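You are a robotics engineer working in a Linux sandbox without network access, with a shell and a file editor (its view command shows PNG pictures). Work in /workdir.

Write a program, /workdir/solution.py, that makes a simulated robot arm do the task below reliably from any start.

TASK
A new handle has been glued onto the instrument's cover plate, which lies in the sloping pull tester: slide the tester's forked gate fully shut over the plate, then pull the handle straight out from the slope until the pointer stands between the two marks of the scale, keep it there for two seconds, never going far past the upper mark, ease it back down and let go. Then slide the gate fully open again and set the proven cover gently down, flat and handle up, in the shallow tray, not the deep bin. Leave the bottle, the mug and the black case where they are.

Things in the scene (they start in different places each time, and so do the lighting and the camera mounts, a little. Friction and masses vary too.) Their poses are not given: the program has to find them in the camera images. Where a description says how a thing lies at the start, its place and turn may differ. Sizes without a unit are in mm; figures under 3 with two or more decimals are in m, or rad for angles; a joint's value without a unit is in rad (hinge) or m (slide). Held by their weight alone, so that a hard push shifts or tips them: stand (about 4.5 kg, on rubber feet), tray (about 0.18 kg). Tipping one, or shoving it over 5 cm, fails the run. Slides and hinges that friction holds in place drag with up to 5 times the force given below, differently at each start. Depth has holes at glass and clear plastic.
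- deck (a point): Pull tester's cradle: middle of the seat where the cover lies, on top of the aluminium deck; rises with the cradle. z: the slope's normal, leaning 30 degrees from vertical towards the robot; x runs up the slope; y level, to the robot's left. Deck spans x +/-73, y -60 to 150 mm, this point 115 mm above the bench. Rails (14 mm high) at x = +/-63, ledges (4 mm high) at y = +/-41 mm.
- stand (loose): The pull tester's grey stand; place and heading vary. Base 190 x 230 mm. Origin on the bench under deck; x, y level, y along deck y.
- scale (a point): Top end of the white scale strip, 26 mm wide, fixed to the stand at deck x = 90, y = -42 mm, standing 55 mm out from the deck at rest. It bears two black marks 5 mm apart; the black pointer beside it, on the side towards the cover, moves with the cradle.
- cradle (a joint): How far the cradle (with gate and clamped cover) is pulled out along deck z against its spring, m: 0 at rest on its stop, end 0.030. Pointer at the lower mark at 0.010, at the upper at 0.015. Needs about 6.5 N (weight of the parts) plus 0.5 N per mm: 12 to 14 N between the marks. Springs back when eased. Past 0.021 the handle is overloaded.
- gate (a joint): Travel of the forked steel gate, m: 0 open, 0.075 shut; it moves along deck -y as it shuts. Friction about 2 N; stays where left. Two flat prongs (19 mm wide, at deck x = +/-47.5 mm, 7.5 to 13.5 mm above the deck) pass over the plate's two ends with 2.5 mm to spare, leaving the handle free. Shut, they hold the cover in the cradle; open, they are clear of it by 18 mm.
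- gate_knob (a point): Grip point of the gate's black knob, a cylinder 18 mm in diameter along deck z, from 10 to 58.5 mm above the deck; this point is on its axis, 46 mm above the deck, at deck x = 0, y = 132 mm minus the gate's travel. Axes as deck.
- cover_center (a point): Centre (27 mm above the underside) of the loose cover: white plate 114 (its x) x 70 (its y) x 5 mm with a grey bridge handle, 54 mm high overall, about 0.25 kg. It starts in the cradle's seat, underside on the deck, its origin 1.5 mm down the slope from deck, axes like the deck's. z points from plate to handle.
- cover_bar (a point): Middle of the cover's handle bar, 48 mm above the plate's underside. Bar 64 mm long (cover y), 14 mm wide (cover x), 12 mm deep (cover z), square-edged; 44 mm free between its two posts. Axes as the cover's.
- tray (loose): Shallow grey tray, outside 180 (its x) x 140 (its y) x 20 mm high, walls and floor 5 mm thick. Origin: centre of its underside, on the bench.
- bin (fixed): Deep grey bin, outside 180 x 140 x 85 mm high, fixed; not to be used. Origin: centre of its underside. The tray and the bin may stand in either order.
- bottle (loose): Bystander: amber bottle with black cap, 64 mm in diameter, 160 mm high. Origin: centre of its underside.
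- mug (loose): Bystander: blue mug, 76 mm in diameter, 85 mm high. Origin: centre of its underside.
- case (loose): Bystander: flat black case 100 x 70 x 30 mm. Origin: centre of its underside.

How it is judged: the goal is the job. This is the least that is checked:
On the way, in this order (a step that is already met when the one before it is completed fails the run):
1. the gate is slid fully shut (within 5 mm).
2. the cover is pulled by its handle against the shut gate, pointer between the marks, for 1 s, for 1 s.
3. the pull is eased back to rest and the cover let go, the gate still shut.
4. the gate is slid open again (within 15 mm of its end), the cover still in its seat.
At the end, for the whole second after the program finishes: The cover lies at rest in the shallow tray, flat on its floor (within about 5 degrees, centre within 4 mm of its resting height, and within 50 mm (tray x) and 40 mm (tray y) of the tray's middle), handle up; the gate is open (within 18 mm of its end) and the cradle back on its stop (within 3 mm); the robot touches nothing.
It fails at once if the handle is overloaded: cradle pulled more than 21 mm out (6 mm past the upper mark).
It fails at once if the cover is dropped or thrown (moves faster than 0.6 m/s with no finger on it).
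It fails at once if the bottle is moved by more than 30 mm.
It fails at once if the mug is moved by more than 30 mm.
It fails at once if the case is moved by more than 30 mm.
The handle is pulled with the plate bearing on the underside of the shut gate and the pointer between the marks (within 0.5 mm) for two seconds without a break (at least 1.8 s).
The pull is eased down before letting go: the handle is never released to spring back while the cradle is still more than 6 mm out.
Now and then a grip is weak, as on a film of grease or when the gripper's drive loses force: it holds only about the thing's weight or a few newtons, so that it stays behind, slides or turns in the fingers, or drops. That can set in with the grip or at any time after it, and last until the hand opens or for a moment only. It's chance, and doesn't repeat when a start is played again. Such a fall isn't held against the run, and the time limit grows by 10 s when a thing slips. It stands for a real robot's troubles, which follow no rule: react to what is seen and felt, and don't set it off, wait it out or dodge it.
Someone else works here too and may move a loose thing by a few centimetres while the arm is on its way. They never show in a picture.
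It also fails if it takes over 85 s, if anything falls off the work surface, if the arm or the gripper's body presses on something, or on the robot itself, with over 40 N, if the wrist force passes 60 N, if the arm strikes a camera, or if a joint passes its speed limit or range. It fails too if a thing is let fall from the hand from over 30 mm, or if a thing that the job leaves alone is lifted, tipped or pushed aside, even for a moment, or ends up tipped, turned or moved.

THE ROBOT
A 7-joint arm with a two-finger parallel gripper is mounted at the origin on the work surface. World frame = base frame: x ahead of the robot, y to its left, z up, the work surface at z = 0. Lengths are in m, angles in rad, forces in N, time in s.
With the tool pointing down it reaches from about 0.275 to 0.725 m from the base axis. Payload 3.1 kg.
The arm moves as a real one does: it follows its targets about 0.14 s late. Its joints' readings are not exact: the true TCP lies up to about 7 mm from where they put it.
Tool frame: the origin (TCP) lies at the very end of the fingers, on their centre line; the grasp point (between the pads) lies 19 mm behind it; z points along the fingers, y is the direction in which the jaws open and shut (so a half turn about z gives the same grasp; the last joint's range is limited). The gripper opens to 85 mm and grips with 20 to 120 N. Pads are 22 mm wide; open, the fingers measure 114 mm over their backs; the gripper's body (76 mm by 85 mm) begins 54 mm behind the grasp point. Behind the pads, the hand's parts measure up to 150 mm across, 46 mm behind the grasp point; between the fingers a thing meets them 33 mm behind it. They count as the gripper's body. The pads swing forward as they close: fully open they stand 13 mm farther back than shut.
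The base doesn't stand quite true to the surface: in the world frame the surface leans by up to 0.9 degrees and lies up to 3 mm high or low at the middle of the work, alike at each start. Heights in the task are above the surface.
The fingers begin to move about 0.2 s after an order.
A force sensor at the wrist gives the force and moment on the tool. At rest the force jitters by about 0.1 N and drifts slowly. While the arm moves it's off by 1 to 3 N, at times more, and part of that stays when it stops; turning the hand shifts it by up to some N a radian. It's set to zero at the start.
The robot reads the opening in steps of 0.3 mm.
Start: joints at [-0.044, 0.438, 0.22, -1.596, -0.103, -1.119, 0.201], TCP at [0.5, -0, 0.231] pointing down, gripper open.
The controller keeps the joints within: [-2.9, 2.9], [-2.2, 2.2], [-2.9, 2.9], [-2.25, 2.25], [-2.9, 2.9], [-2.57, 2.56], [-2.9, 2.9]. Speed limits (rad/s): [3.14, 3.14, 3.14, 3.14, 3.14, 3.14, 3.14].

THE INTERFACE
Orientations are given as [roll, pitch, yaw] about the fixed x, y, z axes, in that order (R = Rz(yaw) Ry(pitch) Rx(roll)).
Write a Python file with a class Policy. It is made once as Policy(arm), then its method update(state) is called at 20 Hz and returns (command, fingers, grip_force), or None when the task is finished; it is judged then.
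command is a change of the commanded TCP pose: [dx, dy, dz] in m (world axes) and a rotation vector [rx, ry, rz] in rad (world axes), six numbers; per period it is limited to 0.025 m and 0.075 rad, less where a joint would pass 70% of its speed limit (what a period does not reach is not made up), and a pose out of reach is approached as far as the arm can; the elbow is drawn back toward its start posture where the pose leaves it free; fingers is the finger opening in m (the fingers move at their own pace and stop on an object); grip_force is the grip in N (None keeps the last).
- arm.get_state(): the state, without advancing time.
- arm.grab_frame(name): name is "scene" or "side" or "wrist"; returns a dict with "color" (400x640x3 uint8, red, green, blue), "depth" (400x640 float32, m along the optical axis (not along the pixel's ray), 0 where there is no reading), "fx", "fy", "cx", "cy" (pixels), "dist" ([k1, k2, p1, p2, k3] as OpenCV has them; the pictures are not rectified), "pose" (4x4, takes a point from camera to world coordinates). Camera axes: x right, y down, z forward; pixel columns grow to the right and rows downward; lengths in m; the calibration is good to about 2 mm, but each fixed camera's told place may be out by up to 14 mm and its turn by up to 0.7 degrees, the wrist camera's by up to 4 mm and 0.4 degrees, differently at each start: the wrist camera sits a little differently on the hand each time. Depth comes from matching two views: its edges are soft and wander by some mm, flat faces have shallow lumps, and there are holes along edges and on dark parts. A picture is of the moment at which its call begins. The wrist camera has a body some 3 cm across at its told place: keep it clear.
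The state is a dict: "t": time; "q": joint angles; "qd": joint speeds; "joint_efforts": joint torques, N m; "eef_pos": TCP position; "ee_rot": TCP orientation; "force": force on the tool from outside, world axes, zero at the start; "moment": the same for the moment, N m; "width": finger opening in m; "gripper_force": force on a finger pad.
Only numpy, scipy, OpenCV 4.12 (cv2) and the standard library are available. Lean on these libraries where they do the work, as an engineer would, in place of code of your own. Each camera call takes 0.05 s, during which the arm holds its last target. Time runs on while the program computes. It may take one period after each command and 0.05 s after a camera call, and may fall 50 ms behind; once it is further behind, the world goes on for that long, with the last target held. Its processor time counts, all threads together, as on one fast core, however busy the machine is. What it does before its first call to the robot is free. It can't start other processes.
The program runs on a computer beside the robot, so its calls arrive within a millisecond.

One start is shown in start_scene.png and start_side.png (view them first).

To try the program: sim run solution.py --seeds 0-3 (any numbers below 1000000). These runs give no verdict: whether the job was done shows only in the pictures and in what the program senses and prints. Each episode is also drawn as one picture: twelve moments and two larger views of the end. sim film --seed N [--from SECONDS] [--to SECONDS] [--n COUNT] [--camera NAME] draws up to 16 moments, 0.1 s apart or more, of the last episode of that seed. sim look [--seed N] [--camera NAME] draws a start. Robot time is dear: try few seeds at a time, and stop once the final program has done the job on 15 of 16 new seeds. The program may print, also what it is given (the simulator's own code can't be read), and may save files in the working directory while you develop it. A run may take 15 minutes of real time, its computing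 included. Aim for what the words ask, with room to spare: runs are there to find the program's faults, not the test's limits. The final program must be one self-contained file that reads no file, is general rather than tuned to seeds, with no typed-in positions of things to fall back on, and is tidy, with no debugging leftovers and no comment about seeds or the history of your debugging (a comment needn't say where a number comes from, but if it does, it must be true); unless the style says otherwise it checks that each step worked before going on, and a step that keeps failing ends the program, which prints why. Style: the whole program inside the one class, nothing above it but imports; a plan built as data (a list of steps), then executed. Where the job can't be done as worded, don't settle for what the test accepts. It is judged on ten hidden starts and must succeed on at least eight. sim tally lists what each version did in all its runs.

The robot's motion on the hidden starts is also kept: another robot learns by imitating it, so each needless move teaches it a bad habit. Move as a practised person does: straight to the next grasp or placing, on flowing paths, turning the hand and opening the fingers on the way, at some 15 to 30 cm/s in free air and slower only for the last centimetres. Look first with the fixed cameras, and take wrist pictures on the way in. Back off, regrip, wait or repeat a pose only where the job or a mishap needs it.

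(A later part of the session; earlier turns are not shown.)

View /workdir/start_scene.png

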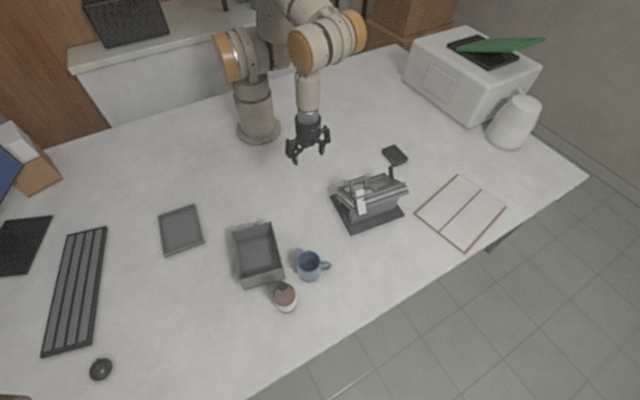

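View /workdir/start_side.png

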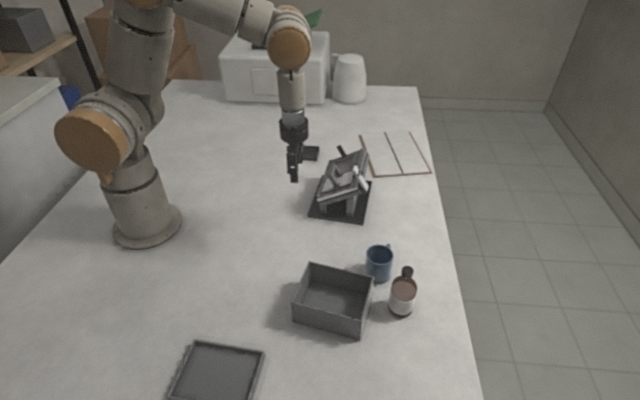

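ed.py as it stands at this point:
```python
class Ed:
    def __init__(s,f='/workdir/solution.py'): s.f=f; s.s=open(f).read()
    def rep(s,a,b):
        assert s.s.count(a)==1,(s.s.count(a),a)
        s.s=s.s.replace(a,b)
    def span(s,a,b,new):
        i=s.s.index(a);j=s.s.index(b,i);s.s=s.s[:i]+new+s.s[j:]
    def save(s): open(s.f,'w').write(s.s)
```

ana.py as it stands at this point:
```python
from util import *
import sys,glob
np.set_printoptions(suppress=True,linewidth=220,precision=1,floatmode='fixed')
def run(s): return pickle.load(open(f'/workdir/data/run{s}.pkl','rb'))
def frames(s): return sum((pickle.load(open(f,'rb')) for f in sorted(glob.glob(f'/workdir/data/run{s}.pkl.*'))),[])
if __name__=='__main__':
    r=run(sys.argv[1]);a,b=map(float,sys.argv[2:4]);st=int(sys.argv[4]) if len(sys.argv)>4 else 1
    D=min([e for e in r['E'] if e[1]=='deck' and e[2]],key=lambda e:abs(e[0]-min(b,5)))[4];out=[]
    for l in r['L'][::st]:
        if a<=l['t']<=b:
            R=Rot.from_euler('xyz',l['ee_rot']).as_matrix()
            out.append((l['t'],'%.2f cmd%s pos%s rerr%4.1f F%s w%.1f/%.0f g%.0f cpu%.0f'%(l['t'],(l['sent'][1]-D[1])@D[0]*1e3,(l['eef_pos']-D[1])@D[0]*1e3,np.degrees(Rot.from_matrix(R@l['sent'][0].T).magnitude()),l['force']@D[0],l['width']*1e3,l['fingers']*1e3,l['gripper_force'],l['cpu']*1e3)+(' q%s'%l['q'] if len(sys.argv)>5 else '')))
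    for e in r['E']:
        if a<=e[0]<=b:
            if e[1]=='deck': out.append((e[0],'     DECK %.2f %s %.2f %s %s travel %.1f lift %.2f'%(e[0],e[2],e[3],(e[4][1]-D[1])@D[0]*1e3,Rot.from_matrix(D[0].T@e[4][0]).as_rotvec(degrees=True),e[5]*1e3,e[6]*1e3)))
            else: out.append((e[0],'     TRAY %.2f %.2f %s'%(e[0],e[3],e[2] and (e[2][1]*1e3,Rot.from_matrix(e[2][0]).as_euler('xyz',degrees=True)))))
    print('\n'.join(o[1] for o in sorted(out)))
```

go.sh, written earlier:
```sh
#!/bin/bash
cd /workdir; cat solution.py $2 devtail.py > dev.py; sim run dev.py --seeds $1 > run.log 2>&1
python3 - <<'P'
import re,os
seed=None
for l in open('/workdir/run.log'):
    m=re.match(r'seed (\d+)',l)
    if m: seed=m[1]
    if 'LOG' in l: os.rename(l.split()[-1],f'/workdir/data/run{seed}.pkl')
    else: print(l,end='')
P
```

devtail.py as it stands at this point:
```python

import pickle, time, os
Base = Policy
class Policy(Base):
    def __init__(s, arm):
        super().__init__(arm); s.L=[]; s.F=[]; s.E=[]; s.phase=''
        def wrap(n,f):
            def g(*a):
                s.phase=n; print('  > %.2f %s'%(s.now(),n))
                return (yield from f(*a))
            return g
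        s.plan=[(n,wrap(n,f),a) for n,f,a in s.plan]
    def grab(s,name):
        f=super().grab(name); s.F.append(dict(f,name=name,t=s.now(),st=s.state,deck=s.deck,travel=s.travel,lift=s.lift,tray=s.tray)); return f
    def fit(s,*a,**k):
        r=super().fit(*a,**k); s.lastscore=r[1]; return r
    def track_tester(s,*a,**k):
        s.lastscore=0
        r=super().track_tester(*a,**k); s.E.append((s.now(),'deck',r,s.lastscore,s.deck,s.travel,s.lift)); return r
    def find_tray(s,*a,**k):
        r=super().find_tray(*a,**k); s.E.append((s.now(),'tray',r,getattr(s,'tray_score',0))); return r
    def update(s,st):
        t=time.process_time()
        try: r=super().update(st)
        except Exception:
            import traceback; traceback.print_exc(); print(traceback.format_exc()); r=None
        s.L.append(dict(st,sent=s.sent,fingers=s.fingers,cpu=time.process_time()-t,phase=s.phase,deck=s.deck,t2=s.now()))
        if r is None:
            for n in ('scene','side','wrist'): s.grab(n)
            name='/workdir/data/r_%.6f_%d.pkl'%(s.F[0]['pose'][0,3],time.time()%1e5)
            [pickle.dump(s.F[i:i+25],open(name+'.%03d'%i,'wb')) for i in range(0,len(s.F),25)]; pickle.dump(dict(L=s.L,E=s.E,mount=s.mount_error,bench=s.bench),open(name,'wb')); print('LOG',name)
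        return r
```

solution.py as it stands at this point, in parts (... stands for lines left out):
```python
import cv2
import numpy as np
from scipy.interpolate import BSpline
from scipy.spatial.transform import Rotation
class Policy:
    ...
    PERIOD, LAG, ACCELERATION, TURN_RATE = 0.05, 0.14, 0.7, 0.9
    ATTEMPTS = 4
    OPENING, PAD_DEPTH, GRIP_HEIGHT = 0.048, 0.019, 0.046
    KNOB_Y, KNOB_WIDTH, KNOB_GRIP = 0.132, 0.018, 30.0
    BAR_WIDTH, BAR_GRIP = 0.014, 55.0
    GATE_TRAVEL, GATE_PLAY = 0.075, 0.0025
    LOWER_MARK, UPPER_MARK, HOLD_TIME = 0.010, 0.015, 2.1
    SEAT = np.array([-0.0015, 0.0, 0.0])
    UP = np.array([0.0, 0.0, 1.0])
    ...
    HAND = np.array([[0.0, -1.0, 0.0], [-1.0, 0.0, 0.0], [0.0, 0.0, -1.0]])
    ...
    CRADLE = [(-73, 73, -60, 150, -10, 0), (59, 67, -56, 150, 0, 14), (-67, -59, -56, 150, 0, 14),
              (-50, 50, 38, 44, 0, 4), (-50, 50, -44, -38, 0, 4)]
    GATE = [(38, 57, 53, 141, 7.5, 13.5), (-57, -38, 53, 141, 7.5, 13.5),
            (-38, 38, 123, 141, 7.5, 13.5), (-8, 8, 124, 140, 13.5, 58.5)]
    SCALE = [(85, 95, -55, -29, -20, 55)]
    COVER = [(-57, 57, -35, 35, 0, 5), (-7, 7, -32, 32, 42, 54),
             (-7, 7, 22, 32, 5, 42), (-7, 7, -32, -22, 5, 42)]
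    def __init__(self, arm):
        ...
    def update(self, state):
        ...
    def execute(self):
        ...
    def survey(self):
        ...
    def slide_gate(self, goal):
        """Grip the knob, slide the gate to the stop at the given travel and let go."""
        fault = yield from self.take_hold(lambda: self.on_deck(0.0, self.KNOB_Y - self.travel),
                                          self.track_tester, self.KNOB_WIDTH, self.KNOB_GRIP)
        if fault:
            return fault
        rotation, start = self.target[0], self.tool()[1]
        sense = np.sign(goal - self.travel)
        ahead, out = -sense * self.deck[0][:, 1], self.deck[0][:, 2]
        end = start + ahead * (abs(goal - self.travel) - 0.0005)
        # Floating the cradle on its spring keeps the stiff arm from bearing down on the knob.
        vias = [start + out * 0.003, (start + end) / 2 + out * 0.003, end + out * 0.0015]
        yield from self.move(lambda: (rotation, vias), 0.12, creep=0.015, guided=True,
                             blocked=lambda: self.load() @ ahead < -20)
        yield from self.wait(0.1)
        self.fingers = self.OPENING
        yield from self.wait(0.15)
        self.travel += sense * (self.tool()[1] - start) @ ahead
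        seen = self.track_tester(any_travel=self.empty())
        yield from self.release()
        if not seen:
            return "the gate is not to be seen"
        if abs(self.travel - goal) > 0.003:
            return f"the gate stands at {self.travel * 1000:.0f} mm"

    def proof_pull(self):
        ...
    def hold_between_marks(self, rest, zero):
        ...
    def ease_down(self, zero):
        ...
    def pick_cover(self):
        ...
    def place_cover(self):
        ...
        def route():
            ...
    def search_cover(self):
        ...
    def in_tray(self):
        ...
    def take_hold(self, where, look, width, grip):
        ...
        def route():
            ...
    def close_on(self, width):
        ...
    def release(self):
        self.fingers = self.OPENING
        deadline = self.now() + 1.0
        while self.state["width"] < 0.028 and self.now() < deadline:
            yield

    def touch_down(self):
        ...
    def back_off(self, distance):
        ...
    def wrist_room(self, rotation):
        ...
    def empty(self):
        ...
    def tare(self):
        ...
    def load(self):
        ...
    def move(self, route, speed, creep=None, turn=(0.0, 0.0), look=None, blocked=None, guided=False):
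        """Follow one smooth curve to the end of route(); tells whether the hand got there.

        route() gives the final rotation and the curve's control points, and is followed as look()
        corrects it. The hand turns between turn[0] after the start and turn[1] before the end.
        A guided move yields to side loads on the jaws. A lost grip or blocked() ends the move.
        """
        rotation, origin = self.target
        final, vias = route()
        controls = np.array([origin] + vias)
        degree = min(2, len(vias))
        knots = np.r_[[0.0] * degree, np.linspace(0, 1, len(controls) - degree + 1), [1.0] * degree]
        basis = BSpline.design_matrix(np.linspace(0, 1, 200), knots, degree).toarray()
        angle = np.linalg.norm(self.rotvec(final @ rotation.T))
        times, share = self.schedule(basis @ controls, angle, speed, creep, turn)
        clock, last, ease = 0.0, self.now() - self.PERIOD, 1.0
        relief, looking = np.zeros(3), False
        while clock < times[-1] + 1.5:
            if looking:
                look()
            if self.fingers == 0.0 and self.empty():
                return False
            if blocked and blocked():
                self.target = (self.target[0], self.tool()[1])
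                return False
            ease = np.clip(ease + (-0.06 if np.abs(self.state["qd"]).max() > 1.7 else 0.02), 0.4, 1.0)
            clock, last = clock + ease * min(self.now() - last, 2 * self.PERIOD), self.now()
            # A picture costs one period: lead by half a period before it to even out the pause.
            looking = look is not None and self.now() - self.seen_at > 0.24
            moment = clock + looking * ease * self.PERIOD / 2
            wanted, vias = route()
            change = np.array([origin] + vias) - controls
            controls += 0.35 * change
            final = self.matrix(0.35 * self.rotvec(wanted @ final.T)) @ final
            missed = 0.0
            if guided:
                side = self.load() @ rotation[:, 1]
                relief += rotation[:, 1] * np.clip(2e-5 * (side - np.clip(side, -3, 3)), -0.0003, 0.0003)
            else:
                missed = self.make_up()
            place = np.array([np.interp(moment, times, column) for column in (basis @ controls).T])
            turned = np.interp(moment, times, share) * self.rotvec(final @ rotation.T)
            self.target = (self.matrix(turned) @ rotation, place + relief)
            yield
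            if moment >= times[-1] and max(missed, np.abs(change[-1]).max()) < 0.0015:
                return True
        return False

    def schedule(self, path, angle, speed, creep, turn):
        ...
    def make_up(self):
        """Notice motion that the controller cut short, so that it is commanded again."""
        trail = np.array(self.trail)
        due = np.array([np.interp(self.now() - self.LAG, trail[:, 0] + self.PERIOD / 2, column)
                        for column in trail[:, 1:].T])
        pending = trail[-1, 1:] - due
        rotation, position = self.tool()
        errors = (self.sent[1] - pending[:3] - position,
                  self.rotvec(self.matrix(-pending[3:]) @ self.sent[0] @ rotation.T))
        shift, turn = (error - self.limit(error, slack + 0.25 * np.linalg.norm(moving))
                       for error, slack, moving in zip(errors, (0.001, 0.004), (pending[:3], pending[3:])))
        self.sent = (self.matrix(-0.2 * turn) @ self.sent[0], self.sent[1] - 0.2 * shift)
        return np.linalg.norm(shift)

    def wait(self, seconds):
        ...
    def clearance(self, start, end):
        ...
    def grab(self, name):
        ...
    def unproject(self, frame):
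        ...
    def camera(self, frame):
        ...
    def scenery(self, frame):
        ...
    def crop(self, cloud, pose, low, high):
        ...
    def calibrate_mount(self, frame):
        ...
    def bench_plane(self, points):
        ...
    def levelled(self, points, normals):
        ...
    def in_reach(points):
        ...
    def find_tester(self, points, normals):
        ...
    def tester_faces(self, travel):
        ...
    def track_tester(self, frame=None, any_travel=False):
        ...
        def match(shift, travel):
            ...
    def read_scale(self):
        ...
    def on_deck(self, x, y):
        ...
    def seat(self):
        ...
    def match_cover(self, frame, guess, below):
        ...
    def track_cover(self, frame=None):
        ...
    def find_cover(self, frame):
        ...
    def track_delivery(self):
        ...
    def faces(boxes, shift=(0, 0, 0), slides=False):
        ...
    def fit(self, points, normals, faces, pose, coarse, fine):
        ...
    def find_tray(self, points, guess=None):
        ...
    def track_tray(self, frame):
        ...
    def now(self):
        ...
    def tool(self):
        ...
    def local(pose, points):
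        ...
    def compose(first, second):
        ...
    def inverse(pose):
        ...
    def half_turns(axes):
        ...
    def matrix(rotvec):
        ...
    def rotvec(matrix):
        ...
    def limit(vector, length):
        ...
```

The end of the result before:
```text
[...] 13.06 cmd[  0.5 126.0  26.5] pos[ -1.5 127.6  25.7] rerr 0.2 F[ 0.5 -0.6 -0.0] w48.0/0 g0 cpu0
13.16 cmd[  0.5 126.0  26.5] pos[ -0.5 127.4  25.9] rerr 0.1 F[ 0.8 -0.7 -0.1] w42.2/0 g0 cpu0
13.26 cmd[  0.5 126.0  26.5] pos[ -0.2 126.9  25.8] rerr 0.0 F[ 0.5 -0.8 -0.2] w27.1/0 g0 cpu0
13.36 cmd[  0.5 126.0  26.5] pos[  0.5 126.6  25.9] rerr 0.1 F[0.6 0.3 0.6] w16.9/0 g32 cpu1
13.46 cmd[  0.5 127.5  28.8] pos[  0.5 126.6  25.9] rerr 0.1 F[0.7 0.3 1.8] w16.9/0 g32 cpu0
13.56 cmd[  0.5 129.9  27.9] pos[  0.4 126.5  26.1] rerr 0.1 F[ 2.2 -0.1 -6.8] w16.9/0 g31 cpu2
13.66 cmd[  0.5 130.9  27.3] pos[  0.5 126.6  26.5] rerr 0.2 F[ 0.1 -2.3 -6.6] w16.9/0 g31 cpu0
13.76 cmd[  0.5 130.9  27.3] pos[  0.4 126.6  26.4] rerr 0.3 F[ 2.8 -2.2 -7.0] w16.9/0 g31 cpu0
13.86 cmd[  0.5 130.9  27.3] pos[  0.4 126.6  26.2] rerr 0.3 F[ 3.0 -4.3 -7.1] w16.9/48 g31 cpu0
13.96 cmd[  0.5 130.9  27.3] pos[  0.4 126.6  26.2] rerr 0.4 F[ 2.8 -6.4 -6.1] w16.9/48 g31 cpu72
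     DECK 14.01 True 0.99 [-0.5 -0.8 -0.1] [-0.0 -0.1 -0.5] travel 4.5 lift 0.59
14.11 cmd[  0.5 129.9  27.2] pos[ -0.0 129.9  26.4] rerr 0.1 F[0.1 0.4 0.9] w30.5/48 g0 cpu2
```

```bash
cd /workdir; python3 - <<'E'
from ed import Ed
e=Ed()
e.span("        rotation, start = self.target[0], self.tool()[1]\n        sense","        self.fingers = self.OPENING\n        yield from self.wait(0.15)",'''        (rotation, origin), start = self.target, self.tool()[1]
        sense, stroke = np.sign(goal - self.travel), abs(goal - self.travel)
        ahead, out = -sense * self.deck[0][:, 1], self.deck[0][:, 2]
        # Floating the cradle on its spring keeps the stiff arm from bearing down on the knob.
        # The arm gives way to the gate's drag, so it aims past the stop and halts on reaching it.
        origin = origin + out * max(0.0, (start - origin) @ out)
        vias = [origin + out * 0.003, origin + ahead * stroke / 2 + out * 0.003,
                origin + ahead * (stroke + 0.014) + out * 0.0015]

        def at_stop():
            return (self.tool()[1] - start) @ ahead > stroke - 0.001 or self.load() @ ahead < -20

        yield from self.move(lambda: (rotation, vias), 0.12, creep=0.005, blocked=at_stop, guided=True)
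''')
e.rep('''        self.fingers = self.OPENING
        yield from self.wait(0.15)
        self.travel += sense * (self.tool()[1] - start) @ ahead
        seen = self.track_tester(any_travel=self.empty())''','''        slipped = self.empty()
        self.fingers = self.OPENING
        yield from self.wait(0.15)
        self.travel += sense * (self.tool()[1] - start) @ ahead
        seen = self.track_tester(any_travel=slipped)''')
e.rep('''                side = self.load() @ rotation[:, 1]
                relief += rotation[:, 1] * np.clip(2e-5 * (side - np.clip(side, -3, 3)), -0.0003, 0.0003)
''','''                load = self.load() @ rotation
                excess = load - np.clip(load, (-np.inf, -3.0, -5.0), (np.inf, 3.0, np.inf))
                relief += rotation @ np.clip(2e-5 * excess, -0.0004, 0.0004)
''')
e.rep("A guided move yields to side loads on the jaws. A lost grip or blocked() ends the move.","A guided move yields to loads across the jaws and against the fingertips.\n        A lost grip or blocked() ends the move.")
e.rep("slack + 0.25 *","slack + 0.5 *");e.rep("(0.001, 0.004)","(0.003, 0.01)")
e.save()
e=Ed('devtail.py')
e.rep("dict(st,sent=s.sent,","dict(st,cmd=r and r[0],sent=s.sent,");e.save()
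E
cat > lag.py <<'E'
from ana import *
for s in sys.argv[1:]:
    L=run(s)['L'][:-1];c=np.cumsum([l['cmd'][:3] for l in L],0)+L[0]['eef_pos'];d=(c-np.array([l['sent'][1] for l in L]))*1e3
    print(s,'made up',[(round(L[i]['t'],1),d[i].round(1).tolist()) for i in range(1,len(L)) if np.linalg.norm(d[i]-d[i-1])>.3][-12:])
E
time ./go.sh 2-3;python3 lag.py 2 3; python3 ana.py 2 2.9 5.0 2| cut -c1-100
```

```text
seed 2: stopped at 18.92 s: the force at the wrist passed 60 N (18.92 s, 0.06 s of it while the program computed)
  peaks (forces smoothed over 0.04 s; joint_speed as a share of its limit): {'wrist_N': 61.44, 'joint_speed': 0.51}
  printed:
    At 14.8 s, trying again to set the cover down in the tray: the cover slipped out of the fingers.
seed 3: ran (19.74 s, 0.14 s of it while the program computed)
  peaks (forces smoothed over 0.04 s; joint_speed as a share of its limit): {'wrist_N': 20.55, 'joint_speed': 0.47}; upsets: ['tray was moved 25 mm at 15.3 s']
  printed:
    Done: handle proven, gate open, cover in the tray.
      in tray [1.  0.1 0.1] [ 0.4 -0.7 -0.4]
      steps [0.0, 0.3, 4.3, 10.0, 12.4, 13.8] q4min -2.02 q7 0.20..1.98 q6max -0.03 scale [0.3, 13.5, 13.1, 13.6, 13.7, 13.5, 13.9, 13.8, 14.1, 2.4, 1.1]
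      Fmax {'find the ': 0, 'shut the ': 22, 'proof-pul': 14, 'open the ': 18, 'pick up t': 9, 'set the c': 7} travel [0, 1, 0, -1, 0, 0, 0, 75, 74, 75, 74, 74, -2, -2, -1] minscore 0.94
seed 2 drawn, picture: /workdir/pics/film_33_2.png
seed 3 drawn, picture: /workdir/pics/film_33_3.png
2 run
2.95 cmd[ -0.6 130.2  27.1] pos[ -1.9 131.2  29.5] rerr 0.6 F[ 0.1 -1.0 -0.4] w48.0/0 g0 cpu0
3.05 cmd[ -0.6 130.2  27.1] pos[ -0.9 129.5  25.8] rerr 0.7 F[ 0.0 -1.4 -0.3] w48.0/0 g0 cpu0
3.15 cmd[ -0.6 130.2  27.1] pos[  0.1 130.6  25.4] rerr 0.7 F[ 0.8 -0.4 -0.1] w42.2/0 g0 cpu1
3.25 cmd[ -0.6 130.2  27.1] pos[  0.1 131.4  25.0] rerr 0.6 F[ 0.0 -0.8  0.1] w27.1/0 g0 cpu0
3.35 cmd[ -0.6 130.2  27.1] pos[  0.2 131.9  24.9] rerr 0.6 F[ 0.5 -0.1  6.0] w16.9/0 g31 cpu0
3.45 cmd[ -0.1 127.0  27.6] pos[  0.2 131.9  24.7] rerr 0.5 F[ 0.7  1.5 14.2] w17.2/0 g32 cpu1
3.55 cmd[  0.1 116.5  27.8] pos[  0.2 131.9  24.5] rerr 0.5 F[ 0.4  3.0 24.5] w17.2/0 g33 cpu0
3.65 cmd[  0.0 104.5  27.7] pos[  0.2 130.9  24.6] rerr 0.6 F[-0.3  9.5 21.5] w17.2/0 g33 cpu0
3.75 cmd[-0.0 92.5 27.5] pos[  0.2 120.7  24.6] rerr 0.6 F[-0.2  8.7 23.5] w17.2/0 g33 cpu0
3.85 cmd[-0.1 80.5 27.1] pos[  0.2 109.3  24.6] rerr 0.6 F[ 0.8  8.8 27.7] w17.2/0 g33 cpu2
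3.95 cmd[-0.1 70.9 26.8] pos[ 0.3 97.9 24.6] rerr 0.6 F[ 0.6  9.2 32.6] w17.2/0 g34 cpu1
4.05 cmd[-0.2 65.1 26.6] pos[ 0.4 86.5 24.5] rerr 0.6 F[ 0.1  7.8 38.3] w17.2/0 g35 cpu0
4.15 cmd[-0.2 61.6 26.4] pos[ 0.4 77.5 24.4] rerr 0.6 F[-2.5  7.9 46.1] w17.2/0 g35 cpu2
4.25 cmd[-0.2 59.5 26.3] pos[ 0.4 72.0 24.4] rerr 0.7 F[-2.6  8.4 49.7] w17.2/0 g36 cpu0
4.35 cmd[-0.2 58.8 26.3] pos[ 0.5 68.8 24.3] rerr 0.6 F[-3.4  8.3 52.3] w17.2/0 g36 cpu0
4.45 cmd[-0.2 58.8 26.3] pos[ 0.5 66.9 24.3] rerr 0.6 F[-3.2  8.7 54.3] w17.2/48 g36 cpu0
4.55 cmd[-0.2 58.8 26.3] pos[ 0.5 66.5 24.3] rerr 0.6 F[-3.2  8.4 54.7] w17.2/48 g36 cpu0
     DECK 4.65 True 0.97 [0.0 0.0 0.0] [0.0 0.0 0.0] travel 67.3 lift 0.00
4.70 cmd[-0.2 58.8 26.3] pos[-1.6 63.4 22.6] rerr 0.2 F[ 0.0 -1.1  0.0] w23.1/48 g0 cpu0
4.80 cmd[-0.1 62.3 26.7] pos[-0.7 61.5 23.0] rerr 0.4 F[1.5 0.7 1.2] w37.9/48 g0 cpu2
4.90 cmd[ 0.0 64.7 27.0] pos[-1.8 60.0 22.3] rerr 0.6 F[-0.3 -1.0 -0.5] w48.0/48 g0 cpu0
5.00 cmd[ 0.0 64.7 27.0] pos[-2.8 58.3 22.7] rerr 0.8 F[-2.1 -1.0 -1.4] w48.0/0 g0 cpu0

real	2m7.641s
user	0m0.112s
sys	0m0.044s
Traceback (most recent call last):
  File "/workdir/lag.py", line 3, in <module>
    L=run(s)['L'][:-1];c=np.cumsum([l['cmd'][:3] for l in L],0)+L[0]['eef_pos'];d=(c-np.array([l['sent'][1] for l in L]))*1e3
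                                    ~^^^^^^^
KeyError: 'cmd'
```

```bash
cd /workdir; sim film --seed 2 --from 13.5 --to 18.9 --n 16 --camera side; sim film --seed 2 --from 13.5 --to 18.9 --n 16 --camera wrist; python3 lag.py 3;python3 ana.py 3 2.8 4.5 2| cut -c1-100;python3 ana.py 3 13.7 20 2| cut -c1-120
```

```text
picture: /workdir/pics/part_0_2.png
picture: /workdir/pics/part_1_2.png
3 made up []
2.81 cmd[ -0.5 134.0  26.4] pos[  0.2 133.7  27.4] rerr 0.5 F[-0.3 -0.6 -0.4] w42.2/0 g0 cpu1
2.91 cmd[ -0.5 134.0  26.4] pos[  0.4 133.9  27.2] rerr 0.4 F[-0.7 -0.6 -0.5] w27.1/0 g0 cpu0
3.01 cmd[ -0.5 134.0  26.4] pos[ -0.7 134.0  27.0] rerr 0.4 F[-5.5 -2.6  8.0] w16.9/0 g31 cpu1
3.11 cmd[ -0.7 131.2  28.9] pos[ -0.6 133.9  27.0] rerr 0.4 F[-6.4  0.9 10.5] w16.9/0 g32 cpu1
3.21 cmd[ -0.9 120.9  30.5] pos[ -0.6 133.9  26.9] rerr 0.3 F[-7.4  1.7 12.8] w16.9/0 g32 cpu0
3.31 cmd[ -1.1 108.9  31.0] pos[ -0.7 132.6  27.0] rerr 0.2 F[-4.1  8.3 10.2] w16.9/0 g31 cpu1
3.41 cmd[-1.2 96.9 30.9] pos[ -0.9 123.1  27.5] rerr 0.2 F[-1.6  7.6 -7.3] w16.9/0 g30 cpu0
3.51 cmd[-1.4 84.9 30.6] pos[ -0.9 110.7  28.0] rerr 0.2 F[-1.2  7.8 -6.5] w16.9/0 g30 cpu2
3.61 cmd[-1.5 72.9 30.4] pos[-0.9 98.2 28.0] rerr 0.2 F[-1.8  7.6 -7.1] w16.9/0 g30 cpu2
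3.71 cmd[-1.6 62.0 30.1] pos[-0.9 86.0 27.8] rerr 0.2 F[-1.1  7.9 -7.2] w16.9/0 g30 cpu0
3.81 cmd[-1.6 55.1 30.0] pos[-1.0 73.7 27.7] rerr 0.3 F[-0.7  8.1 -2.9] w16.9/0 g30 cpu0
3.91 cmd[-1.7 51.0 29.9] pos[-1.0 63.0 27.7] rerr 0.4 F[-1.2  7.7 -0.2] w16.9/0 g30 cpu0
4.01 cmd[-0.9 59.9 27.6] pos[-0.7 59.2 27.5] rerr 0.3 F[-3.2 20.5  8.5] w16.9/48 g31 cpu0
4.11 cmd[-0.9 59.9 27.6] pos[-0.3 57.7 27.4] rerr 0.3 F[-0.0  4.7 -5.3] w16.9/48 g30 cpu62
     DECK 4.16 True 0.97 [ 0.0  0.2 -0.0] [-0.0  0.1  0.2] travel 74.9 lift 0.00
4.26 cmd[-0.9 58.7 27.6] pos[ 0.8 57.4 27.6] rerr 0.5 F[ 0.1 -0.6  0.0] w30.5/48 g0 cpu1
4.36 cmd[-1.0 51.1 27.5] pos[ 0.9 57.9 27.6] rerr 0.5 F[-0.3 -0.6  0.1] w45.3/48 g0 cpu0
4.46 cmd[-1.2 27.2 27.3] pos[ 0.9 57.0 27.3] rerr 0.4 F[-0.9  0.5  1.1] w48.0/48 g0 cpu61
13.76 cmd[-3.4  1.0 30.6] pos[-3.7  0.1 27.7] rerr 0.2 F[0.5 0.3 6.9] w12.9/0 g55 cpu2
     13.86 ('cover', np.float64(0.9), (array([-0.5, -0.0,  0.1]), array([ 0.0, -0.0, -0.2])))
     TRAY 13.86 0.00 (array([ 472.5, -452.5,   -7.6]), array([0.7, 0.4, 0.0]))
13.91 cmd[-3.4  1.0 44.3] pos[-3.9  0.3 28.4] rerr 0.2 F[ 0.5 -0.5 -3.8] w12.9/0 g53 cpu0
14.01 cmd[-3.4  1.0 63.2] pos[-3.6  0.3 33.3] rerr 0.3 F[-2.1 -0.3 -3.8] w12.9/0 g54 cpu2
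14.11 cmd[-3.3 -1.7 95.5] pos[-2.3 -0.9 47.5] rerr 0.7 F[-2.6  0.2 -2.9] w12.9/0 g54 cpu2
     14.21 ('cover', np.float64(0.99), (array([ 0.6, -0.1,  0.1]), array([-0.1, -0.0, -2.1])))
     TRAY 14.21 0.00 (array([ 472.5, -452.5,   -7.6]), array([0.7, 0.4, 0.0]))
14.26 cmd[ -3.2 -31.8 110.9] pos[-3.5 -1.7 82.0] rerr 1.7 F[-4.6 -0.2 -0.7] w12.9/0 g54 cpu1
14.36 cmd[ -3.1 -59.7 112.4] pos[ -2.9  -9.0 101.0] rerr 2.4 F[-2.2  3.4 -1.9] w12.9/0 g54 cpu2
14.46 cmd[ -6.2 -94.5 112.5] pos[ -4.9 -34.3 111.3] rerr 2.9 F[-1.9  1.9 -1.6] w12.9/0 g54 cpu1
     14.56 ('cover', np.float64(0.99), (array([-1.9,  0.1,  0.0]), array([ 0.1, -0.0,  1.9])))
     TRAY 14.56 0.00 (array([ 472.5, -452.5,   -7.6]), array([0.7, 0.4, 0.0]))
14.61 cmd[ -11.3 -129.2  112.5] pos[ -5.9 -79.5 113.6] rerr 2.7 F[-1.1 -5.3 -3.0] w12.9/0 g54 cpu0
14.71 cmd[ -16.1 -156.7  112.5] pos[  -7.2 -104.4  115.9] rerr 3.3 F[-0.8  1.7 -1.3] w12.9/0 g54 cpu1
14.81 cmd[ -22.7 -191.1  112.6] pos[ -11.0 -133.4  116.6] rerr 3.9 F[-0.7 -0.6 -2.4] w12.9/0 g54 cpu1
     14.91 ('cover', np.float64(0.99), (array([ 2.7, -0.0,  0.0]), array([ 0.1, -0.1, -2.1])))
     TRAY 14.91 0.00 (array([ 472.5, -452.5,   -7.6]), array([0.7, 0.4, 0.0]))
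14.96 cmd[ -30.1 -225.3  112.9] pos[ -18.6 -175.9  116.1] rerr 3.5 F[-1.1 -1.5 -3.4] w12.9/0 g54 cpu3
15.06 cmd[ -36.3 -252.6  113.1] pos[ -23.5 -199.3  116.2] rerr 3.7 F[-1.0  0.1 -2.5] w12.9/0 g54 cpu0
15.16 cmd[ -44.2 -286.8  113.4] pos[ -29.9 -227.8  116.3] rerr 4.1 F[ 0.5 -0.3 -1.1] w12.9/0 g54 cpu0
     15.26 ('cover', np.float64(1.0), (array([-1.3,  0.1, -0.1]), array([ 0.0, -0.0, -1.1])))
     TRAY 15.26 0.00 (array([ 472.5, -452.5,   -7.6]), array([0.7, 0.4, 0.0]))
15.31 cmd[ -52.0 -320.9  113.1] pos[ -39.1 -270.8  116.1] rerr 3.5 F[-1.6 -3.2 -2.5] w12.9/0 g54 cpu2
15.41 cmd[ -58.6 -348.0  112.4] pos[ -44.6 -294.3  116.2] rerr 3.6 F[ 0.4  2.7 -3.2] w12.9/0 g54 cpu0
15.51 cmd[ -67.5 -381.8  110.5] pos[ -51.3 -322.7  115.7] rerr 3.8 F[-0.4 -1.0 -3.5] w12.9/0 g54 cpu2
     15.61 ('cover', np.float64(0.99), (array([ 1.6, -0.0, -0.0]), array([-0.1, -0.1, -1.9])))
     TRAY 15.61 1.00 (array([ 456.0, -424.0,   -6.8]), array([0.7, 0.4, 0.0]))
15.66 cmd[ -84.2 -401.1  111.0] pos[ -61.3 -365.4  113.3] rerr 3.1 F[ 2.2 -2.8 -3.5] w12.9/0 g54 cpu1
15.76 cmd[ -97.0 -419.4  108.1] pos[ -70.7 -385.5  112.5] rerr 3.1 F[ 0.1 -1.2 -3.3] w12.9/0 g54 cpu3
15.86 cmd[-113.6 -443.3   96.4] pos[ -84.5 -402.0  112.2] rerr 3.0 F[-3.5 -0.5 -2.8] w12.9/0 g54 cpu0
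     15.96 ('cover', np.float64(1.0), (array([-2.5,  0.2,  0.0]), array([ 0.2, -0.1,  0.6])))
     TRAY 15.96 1.00 (array([ 457.5, -425.5,   -6.2]), array([0.7, 0.4, 0.0]))
16.01 cmd[-130.0 -449.6   68.0] pos[-103.0 -432.1  103.7] rerr 2.4 F[-0.9 -3.8 -3.2] w12.9/0 g54 cpu2
16.11 cmd[-142.3 -449.8   45.5] pos[-116.2 -446.2   91.4] rerr 1.8 F[-1.0 -3.1 -1.8] w12.9/0 g54 cpu2
16.21 cmd[-153.3 -450.0   25.8] pos[-132.1 -448.1   67.5] rerr 0.5 F[-0.2 -1.0 -4.0] w12.9/0 g54 cpu1
     16.31 ('cover', np.float64(1.0), (array([ 1.0, -0.0, -0.1]), array([ 0.1, -0.1, -0.6])))
     TRAY 16.31 1.00 (array([ 456.0, -427.0,   -5.4]), array([0.7, 0.4, 0.0]))
16.36 cmd[-160.6 -451.0   15.9] pos[-148.6 -452.0   37.7] rerr 0.5 F[-2.1 -2.9 -3.7] w12.9/0 g54 cpu0
16.46 cmd[-163.8 -451.3   11.4] pos[-155.3 -451.7   26.0] rerr 0.4 F[-1.6 -0.8 -2.7] w12.9/0 g54 cpu2
16.56 cmd[-166.1 -451.5    8.0] pos[-160.5 -452.7   18.1] rerr 0.3 F[-2.4 -1.1 -3.2] w12.9/0 g54 cpu3
     16.66 ('cover', np.float64(0.85), (array([ 0.9, -0.1, -0.0]), array([ 0.1, -0.2, -1.8])))
     TRAY 16.66 1.00 (array([ 457.5, -425.5,   -5.1]), array([0.7, 0.4, 0.0]))
16.71 cmd[-166.7 -450.7    6.2] pos[-163.1 -451.1    9.9] rerr 0.1 F[-1.4 -1.3 -2.6] w12.9/0 g54 cpu2
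16.81 cmd[-167.1 -450.4    5.4] pos[-164.2 -450.9    7.5] rerr 0.1 F[-2.3 -0.7 -3.0] w12.9/0 g54 cpu1
16.91 cmd[-167.5 -450.2    4.6] pos[-164.8 -450.2    5.9] rerr 0.1 F[-1.7  0.4 -2.8] w12.9/0 g54 cpu0
17.01 cmd[-167.9 -450.2    3.9] pos[-165.8 -450.5    5.2] rerr 0.1 F[-1.5 -0.2 -2.3] w12.9/0 g54 cpu0
17.11 cmd[-168.3 -450.2    3.2] pos[-166.9 -450.9    4.6] rerr 0.2 F[-1.0 -0.3 -2.6] w12.9/0 g54 cpu0
17.21 cmd[-168.7 -450.2    2.5] pos[-167.6 -451.1    3.9] rerr 0.2 F[-1.1 -0.5 -2.8] w12.9/0 g54 cpu0
17.31 cmd[-169.1 -450.3    1.9] pos[-168.2 -451.2    3.2] rerr 0.2 F[-0.9 -0.2 -1.8] w12.9/0 g54 cpu0
17.41 cmd[-168.4 -451.3    3.0] pos[-168.5 -451.5    2.8] rerr 0.2 F[-0.1 -0.0  1.8] w12.9/48 g54 cpu0
17.51 cmd[-168.4 -451.3    3.0] pos[-168.2 -451.9    2.5] rerr 0.2 F[1.9 1.0 4.7] w12.9/48 g55 cpu0
17.61 cmd[-168.4 -451.3    3.0] pos[-168.2 -452.3    2.2] rerr 0.3 F[-0.2 -0.3 -0.0] w19.1/48 g0 cpu0
17.71 cmd[-167.8 -451.3    4.0] pos[-167.9 -452.9    2.2] rerr 0.3 F[ 0.4 -0.1 -0.1] w33.9/48 g0 cpu3
17.81 cmd[-163.9 -451.3   10.6] pos[-168.2 -452.6    1.8] rerr 0.3 F[-0.3  0.1 -0.1] w47.4/48 g0 cpu0
17.91 cmd[-156.5 -451.3   23.2] pos[-169.6 -450.7    2.7] rerr 0.3 F[-1.7 -0.1 -1.3] w48.0/48 g0 cpu1
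18.01 cmd[-147.2 -451.3   39.2] pos[-166.3 -450.2   10.5] rerr 0.4 F[-0.6 -1.3 -1.4] w48.0/48 g0 cpu0
18.11 cmd[-140.9 -451.3   49.9] pos[-158.8 -450.7   25.7] rerr 0.5 F[-2.3 -1.1 -0.9] w48.0/48 g0 cpu0
18.21 cmd[-138.2 -451.3   54.6] pos[-147.7 -452.5   41.3] rerr 0.3 F[ 1.5 -1.3  0.3] w48.0/48 g0 cpu0
18.31 cmd[-138.1 -451.3   54.8] pos[-140.3 -453.3   51.2] rerr 0.4 F[1.2 0.2 0.9] w48.0/48 g0 cpu110
     18.36 ('cover', np.float64(0.98), (array([-0.5, -0.2, -0.6]), array([ 0.6, -0.7, -0.3])))
     TRAY 18.36 1.00 (array([ 456.0, -427.0,   -5.2]), array([0.7, 0.4, 0.0]))
```

View /workdir/pics/part_0_2.png

View /workdir/pics/part_1_2.png

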